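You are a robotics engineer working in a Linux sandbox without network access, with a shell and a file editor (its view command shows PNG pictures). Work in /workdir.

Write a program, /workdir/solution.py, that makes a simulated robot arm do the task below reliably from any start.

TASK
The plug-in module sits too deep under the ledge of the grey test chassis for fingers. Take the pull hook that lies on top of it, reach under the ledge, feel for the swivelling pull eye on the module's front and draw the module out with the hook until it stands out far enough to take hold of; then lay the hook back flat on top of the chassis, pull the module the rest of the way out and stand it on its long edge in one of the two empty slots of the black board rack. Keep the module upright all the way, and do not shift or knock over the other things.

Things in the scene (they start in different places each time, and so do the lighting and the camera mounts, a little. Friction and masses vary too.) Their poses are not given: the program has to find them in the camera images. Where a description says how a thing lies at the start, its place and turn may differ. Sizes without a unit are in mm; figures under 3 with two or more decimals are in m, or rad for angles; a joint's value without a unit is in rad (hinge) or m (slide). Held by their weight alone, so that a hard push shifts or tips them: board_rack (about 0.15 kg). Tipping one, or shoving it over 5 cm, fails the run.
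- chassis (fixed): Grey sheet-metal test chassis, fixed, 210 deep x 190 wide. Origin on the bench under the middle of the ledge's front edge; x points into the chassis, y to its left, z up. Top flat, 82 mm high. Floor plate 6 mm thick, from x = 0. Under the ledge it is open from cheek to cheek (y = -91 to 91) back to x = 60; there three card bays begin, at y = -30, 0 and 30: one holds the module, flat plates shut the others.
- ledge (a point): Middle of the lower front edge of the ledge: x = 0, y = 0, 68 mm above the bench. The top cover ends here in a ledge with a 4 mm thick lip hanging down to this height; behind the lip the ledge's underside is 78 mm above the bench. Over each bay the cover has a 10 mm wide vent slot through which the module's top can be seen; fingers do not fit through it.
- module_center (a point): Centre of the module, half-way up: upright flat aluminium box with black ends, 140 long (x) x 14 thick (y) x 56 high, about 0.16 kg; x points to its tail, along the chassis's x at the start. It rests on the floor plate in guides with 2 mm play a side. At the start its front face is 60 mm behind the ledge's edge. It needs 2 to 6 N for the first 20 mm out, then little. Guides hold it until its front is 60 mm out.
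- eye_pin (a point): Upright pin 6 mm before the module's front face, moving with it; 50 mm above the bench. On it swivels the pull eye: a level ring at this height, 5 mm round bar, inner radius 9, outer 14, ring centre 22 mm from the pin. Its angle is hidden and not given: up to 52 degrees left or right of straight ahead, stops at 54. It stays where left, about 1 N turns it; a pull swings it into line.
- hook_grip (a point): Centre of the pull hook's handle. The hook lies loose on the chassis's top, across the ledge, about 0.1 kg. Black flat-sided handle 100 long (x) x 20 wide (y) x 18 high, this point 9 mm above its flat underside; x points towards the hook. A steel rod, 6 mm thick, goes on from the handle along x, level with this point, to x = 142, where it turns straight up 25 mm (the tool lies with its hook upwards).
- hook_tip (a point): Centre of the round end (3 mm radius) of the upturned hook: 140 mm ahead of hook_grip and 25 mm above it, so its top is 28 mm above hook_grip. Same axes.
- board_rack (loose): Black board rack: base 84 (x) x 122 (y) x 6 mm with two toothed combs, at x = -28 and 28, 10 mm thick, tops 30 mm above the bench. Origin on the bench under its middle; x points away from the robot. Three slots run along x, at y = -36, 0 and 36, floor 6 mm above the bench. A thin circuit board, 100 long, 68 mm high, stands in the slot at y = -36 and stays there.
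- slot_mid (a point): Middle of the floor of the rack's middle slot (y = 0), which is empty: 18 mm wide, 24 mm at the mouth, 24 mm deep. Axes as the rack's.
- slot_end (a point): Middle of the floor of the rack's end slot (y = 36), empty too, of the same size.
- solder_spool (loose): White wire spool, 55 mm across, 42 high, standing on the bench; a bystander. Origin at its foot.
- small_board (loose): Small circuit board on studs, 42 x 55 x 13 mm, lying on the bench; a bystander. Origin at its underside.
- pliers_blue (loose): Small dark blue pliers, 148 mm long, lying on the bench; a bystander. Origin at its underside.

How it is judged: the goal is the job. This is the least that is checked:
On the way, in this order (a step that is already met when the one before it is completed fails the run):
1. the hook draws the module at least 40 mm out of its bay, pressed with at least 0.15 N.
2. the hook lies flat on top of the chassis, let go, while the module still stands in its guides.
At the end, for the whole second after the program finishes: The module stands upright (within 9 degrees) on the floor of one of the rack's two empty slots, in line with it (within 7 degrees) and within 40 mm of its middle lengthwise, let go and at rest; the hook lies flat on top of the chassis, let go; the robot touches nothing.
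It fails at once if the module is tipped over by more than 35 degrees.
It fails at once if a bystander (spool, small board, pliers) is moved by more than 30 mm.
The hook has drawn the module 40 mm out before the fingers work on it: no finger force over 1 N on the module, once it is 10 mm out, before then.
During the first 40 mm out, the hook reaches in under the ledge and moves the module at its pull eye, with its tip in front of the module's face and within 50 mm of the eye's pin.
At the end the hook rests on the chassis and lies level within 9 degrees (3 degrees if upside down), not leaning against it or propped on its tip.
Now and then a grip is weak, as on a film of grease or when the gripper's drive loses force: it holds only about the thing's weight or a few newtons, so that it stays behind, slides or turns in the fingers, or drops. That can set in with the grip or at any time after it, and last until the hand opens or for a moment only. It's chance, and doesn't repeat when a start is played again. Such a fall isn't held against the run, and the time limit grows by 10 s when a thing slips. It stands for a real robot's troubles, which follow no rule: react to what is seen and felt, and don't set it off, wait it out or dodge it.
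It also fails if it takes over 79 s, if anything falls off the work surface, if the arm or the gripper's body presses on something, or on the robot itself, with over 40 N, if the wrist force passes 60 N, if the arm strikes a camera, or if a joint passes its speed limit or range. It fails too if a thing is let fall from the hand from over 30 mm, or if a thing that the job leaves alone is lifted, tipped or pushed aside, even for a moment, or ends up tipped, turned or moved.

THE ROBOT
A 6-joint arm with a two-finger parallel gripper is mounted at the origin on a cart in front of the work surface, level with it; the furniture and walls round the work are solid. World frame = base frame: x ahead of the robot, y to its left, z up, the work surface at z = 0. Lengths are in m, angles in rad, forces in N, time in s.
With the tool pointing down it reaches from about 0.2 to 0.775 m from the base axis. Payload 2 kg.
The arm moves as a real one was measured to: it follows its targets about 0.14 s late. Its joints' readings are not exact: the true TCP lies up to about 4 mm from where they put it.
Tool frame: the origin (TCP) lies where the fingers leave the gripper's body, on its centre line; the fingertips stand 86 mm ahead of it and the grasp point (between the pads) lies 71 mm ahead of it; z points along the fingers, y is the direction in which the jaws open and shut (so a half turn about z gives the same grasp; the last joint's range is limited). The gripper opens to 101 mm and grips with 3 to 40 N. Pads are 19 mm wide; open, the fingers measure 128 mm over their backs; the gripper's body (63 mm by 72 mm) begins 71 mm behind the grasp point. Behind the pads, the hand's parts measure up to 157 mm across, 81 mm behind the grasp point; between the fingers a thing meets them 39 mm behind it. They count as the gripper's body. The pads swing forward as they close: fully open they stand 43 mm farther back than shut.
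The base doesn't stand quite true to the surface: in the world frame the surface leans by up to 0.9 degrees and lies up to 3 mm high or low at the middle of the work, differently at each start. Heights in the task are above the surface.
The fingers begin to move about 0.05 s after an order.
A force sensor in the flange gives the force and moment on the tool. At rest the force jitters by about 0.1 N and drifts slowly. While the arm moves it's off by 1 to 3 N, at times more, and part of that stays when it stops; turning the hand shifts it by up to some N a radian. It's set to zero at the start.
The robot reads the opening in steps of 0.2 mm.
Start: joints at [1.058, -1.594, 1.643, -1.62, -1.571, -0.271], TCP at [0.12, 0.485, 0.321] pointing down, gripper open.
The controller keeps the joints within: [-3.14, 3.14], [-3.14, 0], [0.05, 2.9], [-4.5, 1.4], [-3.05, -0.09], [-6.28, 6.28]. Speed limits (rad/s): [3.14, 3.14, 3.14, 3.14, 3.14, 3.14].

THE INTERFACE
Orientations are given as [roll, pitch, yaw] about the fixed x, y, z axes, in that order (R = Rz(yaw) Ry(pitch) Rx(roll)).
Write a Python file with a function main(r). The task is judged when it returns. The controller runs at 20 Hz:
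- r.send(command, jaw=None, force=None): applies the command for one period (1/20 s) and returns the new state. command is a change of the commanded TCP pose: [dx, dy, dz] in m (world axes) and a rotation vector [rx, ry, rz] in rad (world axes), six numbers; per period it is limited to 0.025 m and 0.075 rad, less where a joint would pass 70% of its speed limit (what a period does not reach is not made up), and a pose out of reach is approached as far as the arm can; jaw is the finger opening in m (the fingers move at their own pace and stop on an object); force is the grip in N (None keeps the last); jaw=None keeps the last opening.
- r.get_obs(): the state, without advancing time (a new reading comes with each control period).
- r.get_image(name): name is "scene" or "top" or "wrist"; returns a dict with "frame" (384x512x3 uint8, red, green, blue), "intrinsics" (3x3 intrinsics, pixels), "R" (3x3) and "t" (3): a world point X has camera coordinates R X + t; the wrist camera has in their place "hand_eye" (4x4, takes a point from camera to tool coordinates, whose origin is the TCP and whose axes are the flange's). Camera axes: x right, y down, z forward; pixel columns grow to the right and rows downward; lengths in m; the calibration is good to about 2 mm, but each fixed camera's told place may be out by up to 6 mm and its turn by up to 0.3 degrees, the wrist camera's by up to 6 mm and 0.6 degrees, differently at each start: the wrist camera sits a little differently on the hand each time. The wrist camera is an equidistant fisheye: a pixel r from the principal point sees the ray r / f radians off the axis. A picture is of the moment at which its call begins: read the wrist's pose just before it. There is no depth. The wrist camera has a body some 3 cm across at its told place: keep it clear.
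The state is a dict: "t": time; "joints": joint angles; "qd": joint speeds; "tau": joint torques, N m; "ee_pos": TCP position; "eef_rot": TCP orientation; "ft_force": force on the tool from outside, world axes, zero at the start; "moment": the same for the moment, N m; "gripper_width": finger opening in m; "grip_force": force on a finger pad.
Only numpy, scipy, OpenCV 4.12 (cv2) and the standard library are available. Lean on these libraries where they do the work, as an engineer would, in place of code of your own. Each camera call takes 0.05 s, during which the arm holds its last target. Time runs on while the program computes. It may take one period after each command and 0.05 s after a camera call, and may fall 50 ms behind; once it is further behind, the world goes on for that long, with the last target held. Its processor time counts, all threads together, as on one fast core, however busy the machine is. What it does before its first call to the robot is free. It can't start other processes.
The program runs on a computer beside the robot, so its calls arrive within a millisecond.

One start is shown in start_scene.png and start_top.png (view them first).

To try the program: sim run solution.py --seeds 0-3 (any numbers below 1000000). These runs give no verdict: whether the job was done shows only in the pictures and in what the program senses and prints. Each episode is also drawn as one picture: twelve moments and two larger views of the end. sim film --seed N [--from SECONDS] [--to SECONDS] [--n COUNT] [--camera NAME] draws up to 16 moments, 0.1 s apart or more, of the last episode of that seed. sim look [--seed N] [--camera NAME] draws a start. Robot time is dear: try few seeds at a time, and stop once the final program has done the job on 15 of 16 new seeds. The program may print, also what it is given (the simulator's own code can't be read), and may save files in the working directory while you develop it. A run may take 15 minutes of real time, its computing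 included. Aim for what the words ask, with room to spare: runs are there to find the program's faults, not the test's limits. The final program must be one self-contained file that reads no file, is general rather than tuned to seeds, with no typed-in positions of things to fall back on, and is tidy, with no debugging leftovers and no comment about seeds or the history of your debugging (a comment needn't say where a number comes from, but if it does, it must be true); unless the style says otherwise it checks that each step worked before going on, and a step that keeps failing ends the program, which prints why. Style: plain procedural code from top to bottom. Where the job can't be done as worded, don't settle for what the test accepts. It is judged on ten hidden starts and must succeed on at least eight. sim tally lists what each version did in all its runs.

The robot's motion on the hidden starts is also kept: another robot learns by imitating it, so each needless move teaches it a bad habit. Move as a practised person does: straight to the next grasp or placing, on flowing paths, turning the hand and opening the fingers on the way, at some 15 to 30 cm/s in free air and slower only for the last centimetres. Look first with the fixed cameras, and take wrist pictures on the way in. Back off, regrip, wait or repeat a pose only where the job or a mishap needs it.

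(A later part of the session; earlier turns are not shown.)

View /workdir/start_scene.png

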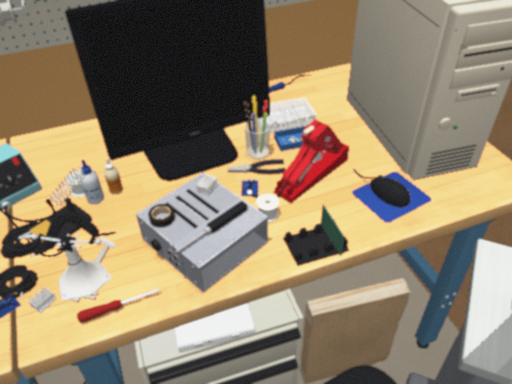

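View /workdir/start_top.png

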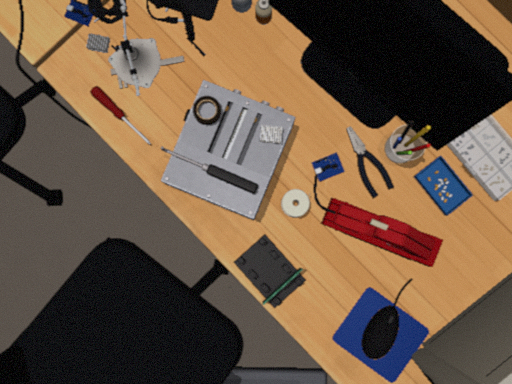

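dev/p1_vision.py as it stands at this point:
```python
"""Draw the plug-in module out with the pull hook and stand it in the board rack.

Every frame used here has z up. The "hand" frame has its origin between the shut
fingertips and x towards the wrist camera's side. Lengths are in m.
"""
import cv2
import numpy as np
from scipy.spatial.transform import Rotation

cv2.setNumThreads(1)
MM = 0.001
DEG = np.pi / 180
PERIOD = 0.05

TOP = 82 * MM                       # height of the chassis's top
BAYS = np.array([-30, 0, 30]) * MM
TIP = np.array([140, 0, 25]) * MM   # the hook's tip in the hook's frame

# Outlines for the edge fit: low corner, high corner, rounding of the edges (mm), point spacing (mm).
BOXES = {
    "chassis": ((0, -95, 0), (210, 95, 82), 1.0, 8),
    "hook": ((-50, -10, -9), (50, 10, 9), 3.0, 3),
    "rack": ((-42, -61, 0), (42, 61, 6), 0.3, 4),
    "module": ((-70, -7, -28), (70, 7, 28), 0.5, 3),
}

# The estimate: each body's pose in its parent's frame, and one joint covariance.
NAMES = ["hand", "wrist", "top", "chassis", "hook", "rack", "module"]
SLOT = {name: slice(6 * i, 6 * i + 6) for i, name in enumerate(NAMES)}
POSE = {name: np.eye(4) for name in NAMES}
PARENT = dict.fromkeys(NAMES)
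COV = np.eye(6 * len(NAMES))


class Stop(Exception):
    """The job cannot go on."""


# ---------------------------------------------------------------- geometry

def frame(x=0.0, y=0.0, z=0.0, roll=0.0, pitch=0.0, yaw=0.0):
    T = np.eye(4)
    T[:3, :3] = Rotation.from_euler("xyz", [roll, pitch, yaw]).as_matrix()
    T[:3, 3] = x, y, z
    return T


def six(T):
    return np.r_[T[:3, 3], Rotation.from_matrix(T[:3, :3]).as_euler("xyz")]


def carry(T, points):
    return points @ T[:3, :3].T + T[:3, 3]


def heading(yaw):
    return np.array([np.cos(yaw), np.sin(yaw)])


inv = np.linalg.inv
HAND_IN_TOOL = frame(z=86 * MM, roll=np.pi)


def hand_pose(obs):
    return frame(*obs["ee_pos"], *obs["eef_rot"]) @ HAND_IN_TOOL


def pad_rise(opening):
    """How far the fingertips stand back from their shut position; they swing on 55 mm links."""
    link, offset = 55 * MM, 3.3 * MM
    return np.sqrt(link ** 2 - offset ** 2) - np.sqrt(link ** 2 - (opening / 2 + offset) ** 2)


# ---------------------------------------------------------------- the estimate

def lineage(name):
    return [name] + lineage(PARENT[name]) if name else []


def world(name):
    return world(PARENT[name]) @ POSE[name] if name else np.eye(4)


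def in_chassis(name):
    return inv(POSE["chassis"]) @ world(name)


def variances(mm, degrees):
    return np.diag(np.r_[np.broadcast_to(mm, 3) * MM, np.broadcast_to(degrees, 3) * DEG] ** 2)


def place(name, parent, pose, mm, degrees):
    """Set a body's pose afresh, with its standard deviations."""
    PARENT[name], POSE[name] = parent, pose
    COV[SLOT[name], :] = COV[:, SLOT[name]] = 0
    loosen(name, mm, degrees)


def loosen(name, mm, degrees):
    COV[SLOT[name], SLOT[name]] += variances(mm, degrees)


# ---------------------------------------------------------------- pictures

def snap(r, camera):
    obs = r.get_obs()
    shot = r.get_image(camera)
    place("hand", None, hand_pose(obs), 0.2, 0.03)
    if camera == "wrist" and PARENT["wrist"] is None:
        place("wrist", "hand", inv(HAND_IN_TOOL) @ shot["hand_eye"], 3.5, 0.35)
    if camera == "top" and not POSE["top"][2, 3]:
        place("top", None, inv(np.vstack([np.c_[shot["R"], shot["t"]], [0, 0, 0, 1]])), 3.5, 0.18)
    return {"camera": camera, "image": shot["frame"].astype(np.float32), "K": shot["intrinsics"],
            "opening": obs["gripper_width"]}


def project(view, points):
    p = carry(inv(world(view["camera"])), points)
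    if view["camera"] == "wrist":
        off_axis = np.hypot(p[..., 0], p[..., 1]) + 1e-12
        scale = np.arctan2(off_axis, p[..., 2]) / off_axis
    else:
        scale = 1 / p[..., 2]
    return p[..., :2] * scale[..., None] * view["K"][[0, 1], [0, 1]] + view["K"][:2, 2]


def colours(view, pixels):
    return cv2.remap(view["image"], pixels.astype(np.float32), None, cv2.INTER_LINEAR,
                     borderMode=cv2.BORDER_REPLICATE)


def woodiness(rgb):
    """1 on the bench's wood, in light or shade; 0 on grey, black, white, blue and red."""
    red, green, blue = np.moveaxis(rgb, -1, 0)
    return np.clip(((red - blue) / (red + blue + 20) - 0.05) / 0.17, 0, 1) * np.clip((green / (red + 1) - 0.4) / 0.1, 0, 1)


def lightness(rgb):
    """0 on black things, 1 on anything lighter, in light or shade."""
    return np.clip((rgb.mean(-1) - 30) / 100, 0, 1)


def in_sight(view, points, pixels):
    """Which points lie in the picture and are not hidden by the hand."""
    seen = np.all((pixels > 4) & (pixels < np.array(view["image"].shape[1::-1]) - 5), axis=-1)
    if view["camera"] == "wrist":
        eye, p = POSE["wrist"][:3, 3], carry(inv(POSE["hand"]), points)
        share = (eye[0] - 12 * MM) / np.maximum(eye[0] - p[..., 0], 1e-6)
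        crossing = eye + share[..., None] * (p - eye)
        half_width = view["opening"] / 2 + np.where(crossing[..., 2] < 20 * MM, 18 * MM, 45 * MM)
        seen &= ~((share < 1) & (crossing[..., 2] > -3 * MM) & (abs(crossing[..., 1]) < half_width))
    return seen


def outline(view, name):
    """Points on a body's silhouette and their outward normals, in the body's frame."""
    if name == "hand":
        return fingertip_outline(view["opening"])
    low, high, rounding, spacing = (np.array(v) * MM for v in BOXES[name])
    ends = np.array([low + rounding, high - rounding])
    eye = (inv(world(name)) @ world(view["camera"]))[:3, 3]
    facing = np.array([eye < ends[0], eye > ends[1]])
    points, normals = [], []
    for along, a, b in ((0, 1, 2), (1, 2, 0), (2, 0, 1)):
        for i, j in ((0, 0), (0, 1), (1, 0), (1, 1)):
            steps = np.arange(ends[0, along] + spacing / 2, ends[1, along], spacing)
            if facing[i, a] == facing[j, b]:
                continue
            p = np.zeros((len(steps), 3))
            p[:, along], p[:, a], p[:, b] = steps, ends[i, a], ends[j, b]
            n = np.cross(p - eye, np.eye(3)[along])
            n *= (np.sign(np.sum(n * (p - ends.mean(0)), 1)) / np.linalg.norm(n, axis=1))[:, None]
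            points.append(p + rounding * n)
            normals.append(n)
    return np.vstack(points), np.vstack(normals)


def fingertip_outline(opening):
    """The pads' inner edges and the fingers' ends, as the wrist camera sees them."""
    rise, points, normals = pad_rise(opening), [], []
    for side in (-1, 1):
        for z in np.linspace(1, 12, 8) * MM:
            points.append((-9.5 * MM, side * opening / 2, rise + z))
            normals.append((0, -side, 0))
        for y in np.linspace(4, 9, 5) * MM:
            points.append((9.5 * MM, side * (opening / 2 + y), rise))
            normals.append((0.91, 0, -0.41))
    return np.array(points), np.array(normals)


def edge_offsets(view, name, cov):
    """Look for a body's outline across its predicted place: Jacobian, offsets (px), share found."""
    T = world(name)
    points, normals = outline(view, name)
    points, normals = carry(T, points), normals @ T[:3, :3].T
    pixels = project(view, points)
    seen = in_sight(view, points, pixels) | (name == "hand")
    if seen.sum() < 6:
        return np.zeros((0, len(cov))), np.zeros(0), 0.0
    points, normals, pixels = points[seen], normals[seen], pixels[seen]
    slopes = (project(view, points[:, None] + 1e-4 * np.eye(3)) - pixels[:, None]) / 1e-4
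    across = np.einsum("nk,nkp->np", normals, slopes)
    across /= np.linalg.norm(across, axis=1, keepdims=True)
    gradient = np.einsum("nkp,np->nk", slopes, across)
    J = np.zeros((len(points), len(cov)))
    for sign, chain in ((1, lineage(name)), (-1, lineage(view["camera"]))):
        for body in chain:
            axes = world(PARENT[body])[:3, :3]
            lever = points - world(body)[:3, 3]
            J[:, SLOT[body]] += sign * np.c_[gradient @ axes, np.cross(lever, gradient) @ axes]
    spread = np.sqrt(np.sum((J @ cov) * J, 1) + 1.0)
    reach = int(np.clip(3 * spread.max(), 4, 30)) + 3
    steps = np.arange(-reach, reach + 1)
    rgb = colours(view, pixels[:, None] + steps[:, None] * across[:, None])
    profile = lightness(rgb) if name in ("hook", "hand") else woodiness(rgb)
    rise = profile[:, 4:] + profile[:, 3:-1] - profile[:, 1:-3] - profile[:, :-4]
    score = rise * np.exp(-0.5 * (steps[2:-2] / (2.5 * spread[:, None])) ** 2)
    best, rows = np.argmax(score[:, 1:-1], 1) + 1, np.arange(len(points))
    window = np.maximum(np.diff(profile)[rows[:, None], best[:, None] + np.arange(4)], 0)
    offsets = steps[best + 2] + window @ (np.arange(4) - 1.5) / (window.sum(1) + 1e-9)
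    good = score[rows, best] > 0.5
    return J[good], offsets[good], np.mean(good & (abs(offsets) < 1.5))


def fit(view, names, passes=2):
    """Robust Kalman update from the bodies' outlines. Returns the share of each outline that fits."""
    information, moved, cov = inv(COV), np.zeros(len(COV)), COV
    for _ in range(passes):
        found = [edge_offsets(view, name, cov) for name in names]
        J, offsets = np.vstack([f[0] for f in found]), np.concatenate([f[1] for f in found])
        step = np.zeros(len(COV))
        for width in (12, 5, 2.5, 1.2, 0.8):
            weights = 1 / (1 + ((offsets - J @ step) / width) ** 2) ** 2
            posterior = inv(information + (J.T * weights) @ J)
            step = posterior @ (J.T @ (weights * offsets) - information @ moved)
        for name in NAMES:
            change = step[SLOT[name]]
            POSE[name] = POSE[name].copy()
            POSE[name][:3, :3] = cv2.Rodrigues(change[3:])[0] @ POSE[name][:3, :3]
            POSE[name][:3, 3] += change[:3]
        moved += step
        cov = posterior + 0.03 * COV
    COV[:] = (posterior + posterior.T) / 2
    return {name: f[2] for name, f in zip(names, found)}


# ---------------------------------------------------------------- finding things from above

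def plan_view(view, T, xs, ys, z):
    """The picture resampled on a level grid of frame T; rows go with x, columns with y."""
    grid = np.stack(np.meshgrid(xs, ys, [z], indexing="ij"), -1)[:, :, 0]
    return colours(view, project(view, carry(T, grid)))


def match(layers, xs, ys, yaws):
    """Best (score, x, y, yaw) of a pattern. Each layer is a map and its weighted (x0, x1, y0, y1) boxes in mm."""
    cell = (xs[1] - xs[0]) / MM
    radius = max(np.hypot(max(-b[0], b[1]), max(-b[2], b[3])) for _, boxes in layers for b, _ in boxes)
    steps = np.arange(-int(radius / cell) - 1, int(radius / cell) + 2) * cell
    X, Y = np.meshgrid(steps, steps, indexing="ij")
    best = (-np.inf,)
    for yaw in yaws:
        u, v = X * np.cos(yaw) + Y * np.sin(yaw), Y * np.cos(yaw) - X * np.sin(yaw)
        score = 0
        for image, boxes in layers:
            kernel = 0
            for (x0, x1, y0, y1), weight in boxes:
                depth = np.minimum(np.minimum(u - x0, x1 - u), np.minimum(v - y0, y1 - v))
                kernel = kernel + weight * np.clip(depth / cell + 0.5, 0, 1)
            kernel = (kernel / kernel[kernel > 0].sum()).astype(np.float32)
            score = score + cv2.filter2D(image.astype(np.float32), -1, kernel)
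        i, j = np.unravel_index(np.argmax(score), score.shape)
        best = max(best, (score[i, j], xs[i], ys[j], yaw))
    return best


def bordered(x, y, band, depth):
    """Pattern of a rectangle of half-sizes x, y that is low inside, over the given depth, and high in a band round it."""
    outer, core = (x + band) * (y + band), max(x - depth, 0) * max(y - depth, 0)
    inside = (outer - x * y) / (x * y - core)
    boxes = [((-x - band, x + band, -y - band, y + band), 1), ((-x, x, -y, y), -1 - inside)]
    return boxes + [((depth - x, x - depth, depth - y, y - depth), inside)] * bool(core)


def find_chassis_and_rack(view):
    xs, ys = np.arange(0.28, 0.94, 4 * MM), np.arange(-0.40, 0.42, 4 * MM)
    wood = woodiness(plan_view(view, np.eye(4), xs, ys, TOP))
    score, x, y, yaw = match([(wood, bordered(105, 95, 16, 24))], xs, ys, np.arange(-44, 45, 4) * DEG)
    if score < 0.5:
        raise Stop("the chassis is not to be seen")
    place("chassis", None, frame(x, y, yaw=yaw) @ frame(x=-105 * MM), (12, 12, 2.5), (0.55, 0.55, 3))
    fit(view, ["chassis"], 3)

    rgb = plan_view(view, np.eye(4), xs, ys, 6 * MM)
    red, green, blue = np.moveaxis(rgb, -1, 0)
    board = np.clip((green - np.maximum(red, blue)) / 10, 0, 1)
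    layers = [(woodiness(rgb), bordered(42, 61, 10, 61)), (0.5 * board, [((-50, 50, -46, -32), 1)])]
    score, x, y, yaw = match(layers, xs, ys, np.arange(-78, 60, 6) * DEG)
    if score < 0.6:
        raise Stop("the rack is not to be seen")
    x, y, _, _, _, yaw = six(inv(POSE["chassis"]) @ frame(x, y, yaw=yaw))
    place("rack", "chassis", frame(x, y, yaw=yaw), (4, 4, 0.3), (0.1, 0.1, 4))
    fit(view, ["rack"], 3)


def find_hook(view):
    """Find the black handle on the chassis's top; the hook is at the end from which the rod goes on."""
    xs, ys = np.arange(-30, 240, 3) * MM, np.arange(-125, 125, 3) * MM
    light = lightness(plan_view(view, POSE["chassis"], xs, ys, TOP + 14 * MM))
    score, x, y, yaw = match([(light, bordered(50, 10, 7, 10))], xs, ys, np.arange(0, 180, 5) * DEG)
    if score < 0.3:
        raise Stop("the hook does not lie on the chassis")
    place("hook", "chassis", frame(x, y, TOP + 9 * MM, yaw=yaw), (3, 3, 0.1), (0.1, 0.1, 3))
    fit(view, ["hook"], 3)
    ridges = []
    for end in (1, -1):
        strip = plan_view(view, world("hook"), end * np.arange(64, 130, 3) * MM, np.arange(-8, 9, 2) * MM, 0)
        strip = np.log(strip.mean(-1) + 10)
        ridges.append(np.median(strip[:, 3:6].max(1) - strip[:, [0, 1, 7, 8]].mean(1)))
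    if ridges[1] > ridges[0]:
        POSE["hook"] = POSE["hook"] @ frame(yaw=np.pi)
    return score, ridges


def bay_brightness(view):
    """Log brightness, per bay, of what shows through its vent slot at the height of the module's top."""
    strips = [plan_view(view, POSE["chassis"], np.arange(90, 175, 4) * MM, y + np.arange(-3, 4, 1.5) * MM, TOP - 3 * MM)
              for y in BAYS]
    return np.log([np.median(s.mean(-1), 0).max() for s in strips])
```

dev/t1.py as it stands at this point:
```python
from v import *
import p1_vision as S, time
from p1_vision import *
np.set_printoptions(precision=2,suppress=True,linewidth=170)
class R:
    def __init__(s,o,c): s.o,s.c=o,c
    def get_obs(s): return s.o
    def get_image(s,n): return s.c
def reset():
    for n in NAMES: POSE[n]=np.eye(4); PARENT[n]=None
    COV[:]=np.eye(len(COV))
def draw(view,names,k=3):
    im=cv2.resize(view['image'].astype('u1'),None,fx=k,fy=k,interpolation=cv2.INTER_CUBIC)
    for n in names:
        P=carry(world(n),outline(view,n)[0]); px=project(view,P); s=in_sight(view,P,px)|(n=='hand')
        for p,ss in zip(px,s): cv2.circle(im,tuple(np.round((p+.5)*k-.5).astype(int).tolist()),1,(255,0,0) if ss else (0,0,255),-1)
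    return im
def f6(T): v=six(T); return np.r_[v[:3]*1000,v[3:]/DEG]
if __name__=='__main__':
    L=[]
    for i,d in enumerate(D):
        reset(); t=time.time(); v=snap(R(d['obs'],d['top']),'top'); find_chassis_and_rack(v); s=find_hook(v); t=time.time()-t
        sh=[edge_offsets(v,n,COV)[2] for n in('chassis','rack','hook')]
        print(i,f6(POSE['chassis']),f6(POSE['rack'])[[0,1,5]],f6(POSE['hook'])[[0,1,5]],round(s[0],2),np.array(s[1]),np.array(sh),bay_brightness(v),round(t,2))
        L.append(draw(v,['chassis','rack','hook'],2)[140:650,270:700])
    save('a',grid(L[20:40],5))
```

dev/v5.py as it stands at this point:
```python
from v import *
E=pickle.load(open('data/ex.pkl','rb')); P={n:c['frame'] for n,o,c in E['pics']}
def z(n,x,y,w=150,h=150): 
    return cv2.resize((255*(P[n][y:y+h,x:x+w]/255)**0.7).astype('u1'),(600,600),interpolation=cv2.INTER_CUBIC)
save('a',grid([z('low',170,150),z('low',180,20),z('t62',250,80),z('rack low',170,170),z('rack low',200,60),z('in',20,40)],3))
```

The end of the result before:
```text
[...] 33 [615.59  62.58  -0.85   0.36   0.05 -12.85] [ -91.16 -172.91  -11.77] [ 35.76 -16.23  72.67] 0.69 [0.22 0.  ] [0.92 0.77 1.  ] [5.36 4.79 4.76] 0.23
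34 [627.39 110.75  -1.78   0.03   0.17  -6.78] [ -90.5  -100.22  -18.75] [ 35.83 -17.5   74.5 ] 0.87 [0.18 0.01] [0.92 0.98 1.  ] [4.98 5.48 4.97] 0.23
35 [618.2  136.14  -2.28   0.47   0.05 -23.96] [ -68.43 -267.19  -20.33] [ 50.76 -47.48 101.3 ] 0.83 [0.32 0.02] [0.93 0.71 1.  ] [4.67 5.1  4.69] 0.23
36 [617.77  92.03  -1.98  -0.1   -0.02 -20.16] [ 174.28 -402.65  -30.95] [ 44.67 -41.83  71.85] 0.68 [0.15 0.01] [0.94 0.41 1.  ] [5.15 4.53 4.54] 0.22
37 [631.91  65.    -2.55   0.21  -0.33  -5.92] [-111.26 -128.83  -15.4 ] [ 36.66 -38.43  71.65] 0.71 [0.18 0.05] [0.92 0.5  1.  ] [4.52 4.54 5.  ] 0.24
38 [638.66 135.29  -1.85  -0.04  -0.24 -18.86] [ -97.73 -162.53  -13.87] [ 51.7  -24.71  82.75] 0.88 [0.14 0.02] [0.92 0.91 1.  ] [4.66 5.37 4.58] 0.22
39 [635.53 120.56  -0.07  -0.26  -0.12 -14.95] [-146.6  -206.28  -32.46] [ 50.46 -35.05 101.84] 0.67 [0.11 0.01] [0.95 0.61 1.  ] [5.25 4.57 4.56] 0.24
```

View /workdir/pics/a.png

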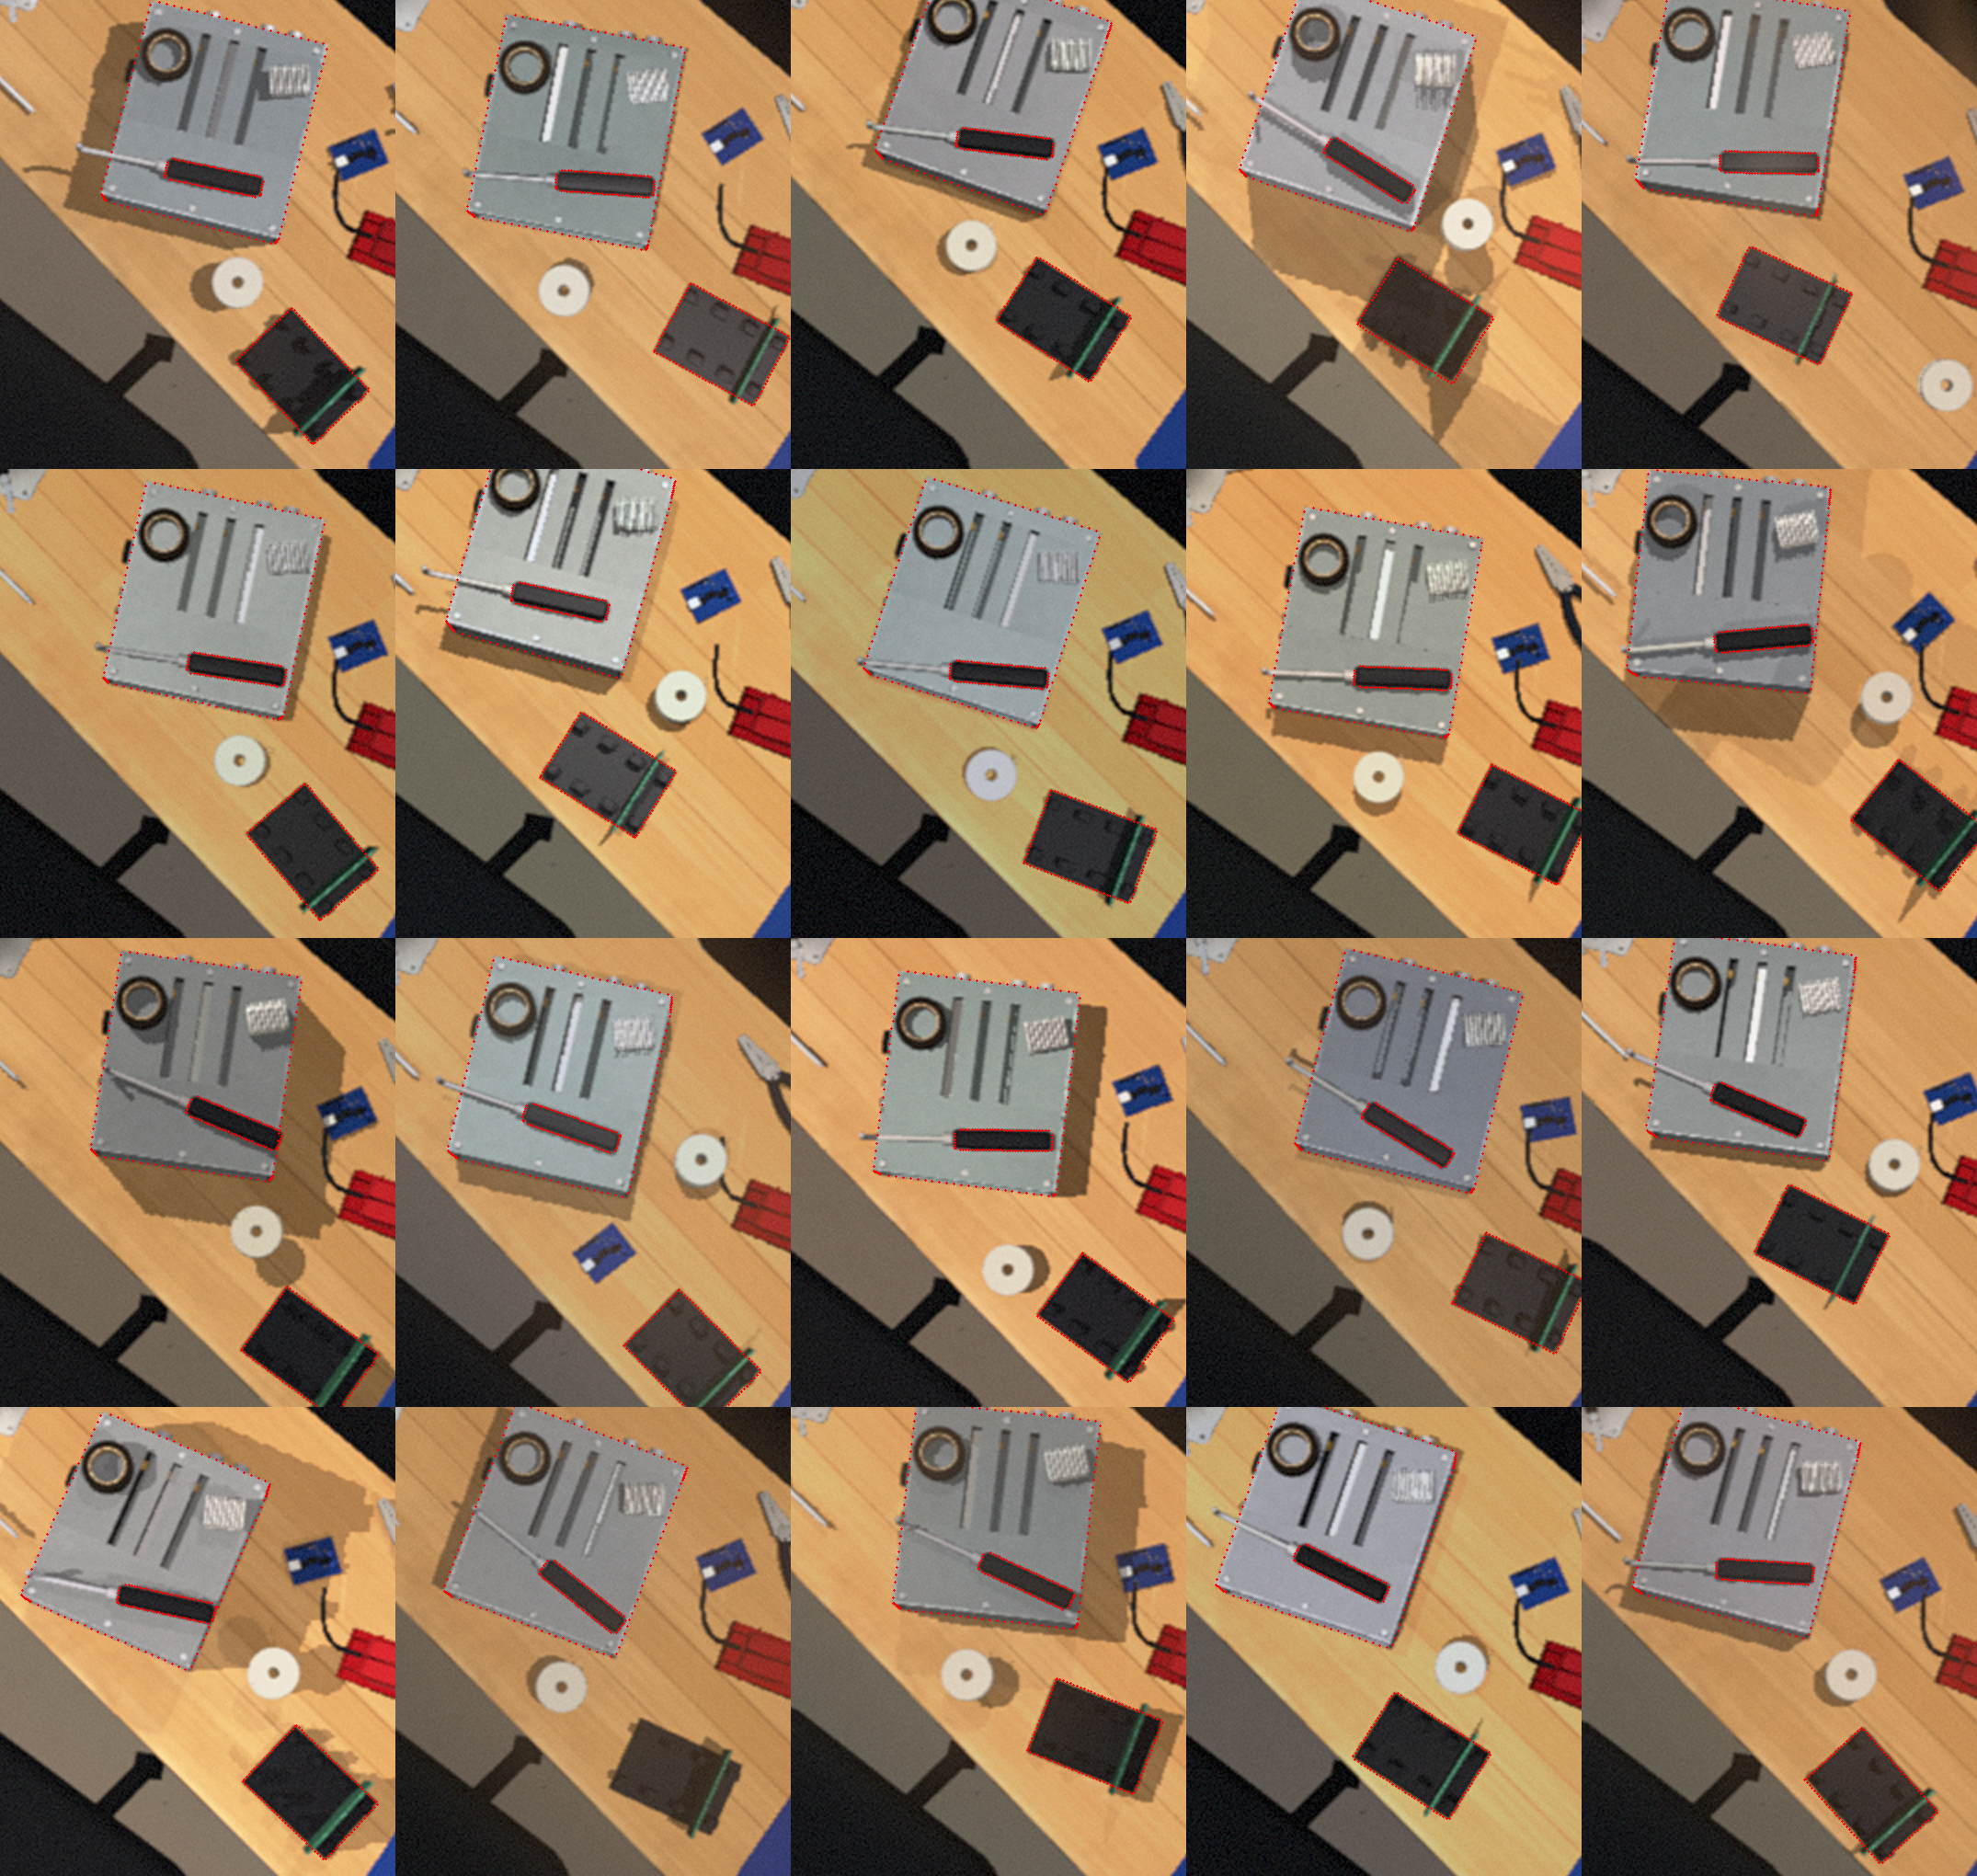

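```bash
cd /workdir/dev; python3 - <<'E'
s=open('p1_vision.py').read()
s=s.replace("((red - blue) / (red + blue + 20) - 0.05) / 0.17","((red - blue) / (red + blue + 100) - 0.04) / 0.17")
s=s.replace("""    board = np.clip((green - np.maximum(red, blue)) / 10, 0, 1)
    layers = [(woodiness(rgb), bordered(42, 61, 10, 61)), (0.5 * board, [((-50, 50, -46, -32), 1)])]
""","""    board = np.clip((green - red + 5) / 15, 0, 1) * (green > blue)
    bench = (woodiness(rgb) + np.clip((rgb.max(-1) - 60) / 70, 0, 1)) / 2
    layers = [(bench, bordered(42, 61, 10, 61)), (0.5 * board, [((-50, 50, -46, -32), 1)])]
""")
s=s.replace('''    if score < 0.6:
        raise Stop("the rack''','''    print(round(score,2),end=' ')
    if score < 0.5:
        raise Stop("the rack''')
a=s.index("    place(\"hook\", \"chassis\", frame(x, y, TOP"); b=s.index("def bay_brightness")
s=s[:a]+'''    if heading(yaw) @ (105 * MM - x, -y) < 0:
        yaw -= np.pi
    place("hook", "chassis", frame(x, y, TOP + 9 * MM, yaw=yaw), (3, 3, 0.1), (0.1, 0.1, 3))
    fit(view, ["hook"], 3)


'''+s[b:]
s=s.replace("heading(yaw) @ (105 * MM - x, -y) < 0","y * np.sin(yaw) > 0")
s=s.replace("the hook is at the end from which the rod goes on","its rod goes on across the chassis's middle")
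open('p1_vision.py','w').write(s)
s=open('t1.py').read().replace("round(s[0],2),np.array(s[1]),","")
open('t1.py','w').write(s)
E
python3 t1.py | cut -c1-150
cat > t2.py <<'E'
from t1 import *
E=pickle.load(open('data/ex.pkl','rb'))
reset(); v=snap(R(D[0]['obs'],E['top']),'top'); find_chassis_and_rack(v); find_hook(v)
print(f6(POSE['chassis']),f6(POSE['rack']),f6(POSE['hook'])); L=[]
for n,o,c in E['pics'][3:15]:
    v=snap(R(o,c),'wrist'); H0=inv(HAND_IN_TOOL)@c['hand_eye']
    loosen('chassis',.3,.03)
    names=['chassis']+{'m40':['hook'],'m48':['hook','hand'],'above':['hook','hand'],'low':['hook','hand'],'turned':['hook','rack'],'rack':['rack'],'rack low':['rack']}.get(n,[])
    t=time.time(); s=fit(v,names,3); t=time.time()-t
    print(n,{k:round(x,2) for k,x in s.items()},round(t,3),bay_brightness(v)); print('   C',f6(POSE['chassis']),'W',np.r_[(POSE['wrist']-H0)[:3,3]*1000,f6(POSE['wrist']@inv(H0))[3:]],'H',f6(POSE['hook'])[[0,1,5]],'R',f6(POSE['rack'])[[0,1,5]])
    L.append(draw(v,['chassis','rack','hook','hand'],2))
save('a',grid([L[i] for i in (0,3,4,5,8,10)],2))
E
python3 t2.py
```

View /workdir/pics/a.png

```text
1.31 0 [610.02 120.91   0.83  -0.4   -0.21 -24.14] [ -33.37 -229.07  -13.88] [ 41.68 -34.14  75.64] [0.92 0.87 1.  ] [5.48 4.51 4.54] 0.24
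1.34 1 [618.18 120.75  -0.64   0.15  -0.14 -22.56] [ -69.79 -233.77    0.42] [ 42.9  -43.31  89.04] [0.92 0.93 1.  ] [4.78 4.51 4.54] 0.24
1.28 2 [634.05 150.65  -2.23   0.46   0.26  -6.76] [ -93.39 -187.21  -26.76] [ 39.91 -19.55  88.59] [0.91 0.95 1.  ] [4.51 5.34 4.47] 0.24
1.2 3 [620.85 128.39  -1.25   0.25  -0.44 -13.35] [-114.83 -250.74  -18.59] [ 48.53 -38.84 105.11] [0.92 0.96 1.  ] [5.05 4.92 5.43] 0.23
1.28 4 [640.16 142.48  -1.07   0.13  -0.01 -22.94] [ -64.89 -231.9   -12.  ] [ 38.92 -25.53 103.66] [0.93 0.98 1.  ] [4.76 5.41 4.71] 0.23
1.23 5 [644.86 127.8   -2.45   0.68  -0.1  -19.21] [-115.78 -250.91   -4.67] [ 48.75 -48.7   81.09] [0.93 0.96 1.  ] [5.39 4.41 4.41] 0.25
1.06 6 [612.66 110.2    0.87  -0.14   0.18 -17.06] [ -58.46 -243.67  -16.17] [ 51.55 -32.6   75.81] [0.92 0.97 1.  ] [5.3  4.67 4.7 ] 0.24
1.31 7 [627.47 136.18  -0.76   0.3   -0.3  -19.88] [ -97.39 -230.18  -15.27] [ 54.25 -42.03  92.77] [0.92 0.96 1.  ] [4.69 4.71 5.33] 0.24
1.14 8 [635.83 143.09  -1.75   0.05  -0.25  -9.71] [ -97.06 -180.13  -33.89] [ 47.27 -24.29  76.38] [0.92 0.98 1.  ] [5.44 4.49 4.52] 0.23
1.27 9 [662.61  98.58  -1.07   0.41  -0.12  -9.96] [-164.02 -164.08  -12.75] [ 40.45 -19.58  98.51] [0.92 0.97 1.  ] [4.67 5.44 4.73] 0.23
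1.01 10 [634.75 110.06  -1.42   0.15  -0.22 -21.58] [-116.63 -202.33  -18.85] [ 53.95 -41.62  82.08] [0.92 0.97 1.  ] [5.48 4.56 4.57] 0.23
1.31 11 [622.37 125.25  -2.21   0.01  -0.17 -23.5 ] [-103.76 -207.63  -18.38] [ 45.23 -11.09  90.45] [0.92 0.94 1.  ] [4.56 4.57 4.91] 0.24
1.28 12 [631.52  98.09  -1.05  -0.08  -0.42 -21.01] [ -87.26 -227.76   -0.98] [ 39.46 -42.62 103.96] [0.92 0.96 1.  ] [5.16 5.45 5.16] 0.24
1.26 13 [653.59 116.59  -1.06  -0.38  -0.48  -8.22] [-189.47 -209.01  -35.89] [ 41.09 -32.06  90.4 ] [0.92 0.96 1.  ] [5.36 4.42 4.44] 0.25
1.13 14 [638.16 131.42  -0.31   0.23  -0.01 -19.44] [-127.61 -249.7   -28.5 ] [ 45.12 -40.45 105.11] [0.93 0.96 1.  ] [4.93 5.48 4.92] 0.24
0.92 15 [641.68 111.48  -1.61   0.51   0.06 -23.27] [ -77.35 -230.04  -15.08] [ 53.55 -37.18  87.9 ] [0.94 0.98 1.  ] [5.4  4.67 4.6 ] 0.23
1.01 16 [617.13 100.6    0.91   0.31  -0.57 -14.29] [-123.53 -197.4   -16.54] [ 41.68 -45.55  92.82] [0.91 0.95 1.  ] [4.76 4.38 4.4 ] 0.23
0.96 17 [627.71 116.23  -1.45  -0.04   0.11 -17.41] [ -69.11 -197.67   -8.  ] [ 34.06 -43.24  86.97] [0.92 0.8  1.  ] [4.5  4.5  5.35] 0.21
1.26 18 [652.19  93.71   1.38  -0.5   -0.04 -22.71] [-127.23 -198.05  -12.16] [ 53.83 -37.2   94.49] [0.92 0.97 1.  ] [4.6  4.57 5.33] 0.21
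1.29 19 [596.73 123.57  -1.07  -0.19  -0.28 -22.27] [ -35.64 -206.26  -25.98] [ 46.92 -20.44  94.05] [0.92 0.94 1.  ] [4.28 4.32 4.83] 0.2
1.25 20 [600.34  63.79  -1.62   0.42  -0.41 -13.17] [-130.35 -158.3   -32.01] [ 44.28 -14.71  92.75] [0.92 0.96 1.  ] [4.54 4.82 4.49] 0.22
1.08 21 [608.39  87.79  -1.34   0.53  -0.17 -11.31] [ -84.29 -194.51  -17.55] [ 53.91 -39.9   96.8 ] [0.92 0.98 1.  ] [4.98 4.78 5.44] 0.23
1.3 22 [646.96  65.68   0.11  -0.51  -0.36 -18.22] [ -99.89 -152.15  -12.92] [ 50.18 -32.54 102.63] [0.92 0.98 1.  ] [4.49 5.3  4.39] 0.23
1.07 23 [625.92  97.63  -1.21   0.34  -0.06 -17.09] [ -85.33 -137.97  -13.67] [ 40.63 -32.94  76.23] [0.92 0.97 1.  ] [4.96 4.72 4.69] 0.22
1.05 24 [656.94 107.06   0.14   0.24  -0.2   -8.81] [-100.12  -75.93  -15.79] [ 38.01 -37.95  98.14] [0.92 1.   1.  ] [4.94 4.69 5.43] 0.22
1.35 25 [623.77  66.16  -0.65   0.3   -0.51 -11.06] [-131.74 -160.25  -37.25] [ 36.47 -37.23  93.58] [0.93 0.95 1.  ] [5.35 4.7  4.71] 0.22
1.12 26 [662.92 108.05  -0.16  -0.12  -0.25 -15.59] [-104.4  -109.81  -16.52] [ 50.04 -14.91  93.37] [0.92 0.97 1.  ] [4.96 4.78 5.45] 0.23
1.25 27 [613.9   91.28   1.35   0.6   -0.38 -18.21] [-103.19 -189.28   -2.79] [ 35.61 -40.32 103.02] [0.92 0.96 1.  ] [5.27 4.84 4.74] 0.21
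1.33 28 [605.37  79.57  -3.23   0.31  -0.04 -11.43] [ -77.28 -196.6   -17.19] [ 48.88 -37.71  98.02] [0.92 0.93 1.  ] [5.05 5.46 5.01] 0.22
1.32 29 [632.12 127.36  -2.09  -0.12  -0.47  -6.26] [-129.53 -225.78  -33.51] [ 45.25 -42.45 100.61] [0.92 0.89 1.  ] [4.48 4.49 5.28] 0.21
1.34 30 [632.15  58.3   -0.58   0.33  -0.18  -9.14] [-175.59 -164.22  -27.39] [ 47.53 -47.61  75.95] [0.92 0.95 1.  ] [4.46 4.94 4.5 ] 0.21
1.13 31 [619.45 100.1    1.34  -0.34   0.05 -11.49] [-151.12 -199.93  -31.83] [ 50.73 -25.45  83.74] [0.92 0.96 1.  ] [4.53 5.37 4.6 ] 0.21
1.33 32 [589.85  76.91  -0.79   0.42  -0.24  -6.37] [-123.69 -167.42  -29.5 ] [ 47.85 -34.47  96.13] [0.94 0.84 1.  ] [4.77 4.61 4.85] 0.25
1.16 33 [615.21  62.4   -0.28   0.48   0.06 -12.86] [ -90.71 -172.69  -11.2 ] [ 35.89 -16.16  72.69] [0.92 0.94 1.  ] [5.36 4.79 4.76] 0.22
1.18 34 [626.93 110.58  -1.    -0.02   0.23  -6.8 ] [-89.74 -99.77 -18.53] [ 36.04 -17.49  74.52] [0.92 1.   1.  ] [4.98 5.48 4.97] 0.22
1.36 35 [617.88 136.03  -1.68   0.4    0.04 -23.96] [ -67.94 -266.72  -19.4 ] [ 50.86 -47.42 101.29] [0.93 0.91 1.  ] [4.68 5.1  4.69] 0.21
0.97 36 [617.49  92.03  -1.69  -0.1   -0.1  -20.16] [ -96.54 -201.93   -4.32] [ 44.84 -41.81  71.86] [0.92 0.91 1.  ] [5.14 4.53 4.54] 0.22
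1.22 37 [631.36  64.71  -1.88   0.3   -0.31  -5.91] [-111.07 -128.27  -14.38] [ 36.93 -38.26  71.65] [0.92 0.94 1.  ] [4.53 4.55 5.  ] 0.21
1.21 38 [638.3  135.21  -1.25  -0.14  -0.25 -18.87] [ -97.26 -162.56  -13.65] [ 51.78 -24.67  82.75] [0.92 0.98 1.  ] [4.67 5.37 4.58] 0.21
1.09 39 [634.97 120.51   0.65  -0.29  -0.14 -14.96] [-144.96 -207.52  -33.  ] [ 50.74 -35.02 101.85] [0.92 0.98 1.  ] [5.25 4.56 4.56] 0.22
1.31 [610.01 120.9    0.84  -0.4   -0.21 -24.14] [ -33.41 -229.07   -0.03    0.      0.    -13.94] [ 41.69 -34.15  91.    -0.01   0.    75.65]
m32 {'chassis': np.float64(0.72)} 0.006 [5.42 4.88 4.65]
   C [606.84 118.96   0.56  -0.39  -0.07 -24.03] W [ 1.44 -0.99  0.82 -0.16 -0.02 -0.12] H [ 41.56 -33.99  75.59] R [ -33.62 -228.96  -14.  ]
m40 {'chassis': np.float64(0.83), 'hook': np.float64(0.69)} 0.009 [5.53 4.35 4.2 ]
   C [606.6  119.13   1.05  -0.25   0.1  -23.95] W [ 2.59 -1.25 -0.36 -0.21  0.17 -0.16] H [ 41.25 -34.55  75.55] R [ -33.59 -229.11  -14.01]
m48 {'chassis': np.float64(0.9), 'hook': np.float64(0.9), 'hand': np.float64(1.0)} 0.01 [5.52 4.38 4.25]
   C [604.32 121.26  -0.66  -0.38   0.15 -23.92] W [ 3.01  2.87 -3.33 -0.42  0.14 -0.09] H [ 41.16 -35.06  75.78] R [ -33.59 -229.22  -13.99]
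above {'chassis': np.float64(0.94), 'hook': np.float64(0.93), 'hand': np.float64(1.0)} 0.01 [5.52 4.39 4.56]
   C [604.51 121.09  -0.87  -0.35   0.11 -23.9 ] W [ 2.85  3.03 -3.77 -0.47  0.16 -0.1 ] H [ 41.15 -35.16  75.99] R [ -33.58 -229.29  -13.98]
low {'chassis': np.float64(0.94), 'hook': np.float64(0.8), 'hand': np.float64(1.0)} 0.01 [5.5  4.33 3.94]
   C [604.61 121.08  -1.31  -0.26   0.09 -23.89] W [ 2.54  3.03 -4.02 -0.48  0.13 -0.09] H [ 41.15 -35.18  76.07] R [ -33.58 -229.37  -13.97]
turned {'chassis': np.float64(1.0), 'hook': np.float64(0.92), 'rack': np.float64(0.65)} 0.012 [5.52 4.69 4.69]
   C [604.96 121.87  -0.64   0.02   0.03 -23.87] W [ 2.27  3.32 -3.29 -0.57 -0.06 -0.08] H [ 41.13 -34.9   75.98] R [ -33.98 -229.5   -14.28]
front {'chassis': np.float64(1.0)} 0.005 [4.66 4.71 4.67]
   C [604.86 121.87  -0.75   0.08   0.11 -23.86] W [ 1.98  3.31 -3.3  -0.56 -0.14 -0.07] H [ 41.09 -34.88  75.98] R [ -33.82 -229.55  -14.3 ]
front low {'chassis': np.float64(1.0)} 0.005 [4.67 4.7  4.67]
   C [604.76 121.82  -0.81   0.13   0.2  -23.85] W [ 1.76  3.32 -3.32 -0.56 -0.19 -0.06] H [ 41.01 -34.85  75.97] R [ -33.7  -229.55  -14.34]
in {'chassis': np.float64(0.87)} 0.005 [5.08 4.12 5.41]
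   C [604.57 121.87  -0.66   0.13   0.2  -23.84] W [ 1.81  3.34 -3.31 -0.56 -0.18 -0.06] H [ 41.01 -34.83  75.97] R [ -33.75 -229.54  -14.35]
rack {'chassis': np.float64(1.0), 'rack': np.float64(0.77)} 0.009 [5.15 5.23 5.23]
   C [605.21 122.46  -1.18   0.37   0.12 -23.72] W [ 1.87  3.52 -3.18 -0.57 -0.19  0.03] H [ 41.02 -34.68  75.94] R [ -33.96 -229.42  -14.23]
rack low {'chassis': np.float64(1.0), 'rack': np.float64(0.64)} 0.009 [5.23 5.23 5.23]
   C [605.25 122.58  -1.24   0.37   0.08 -23.72] W [ 1.93  3.52 -3.17 -0.57 -0.17  0.04] H [ 41.03 -34.68  75.93] R [ -34.13 -229.43  -14.25]
t30 {'chassis': np.float64(0.94)} 0.005 [5.09 3.75 5.11]
   C [605.33 121.75  -0.83   0.36   0.09 -23.76] W [ 2.06  3.46 -2.91 -0.57 -0.17  0.01] H [ 41.04 -34.68  75.93] R [ -34.12 -229.32  -14.25]
```

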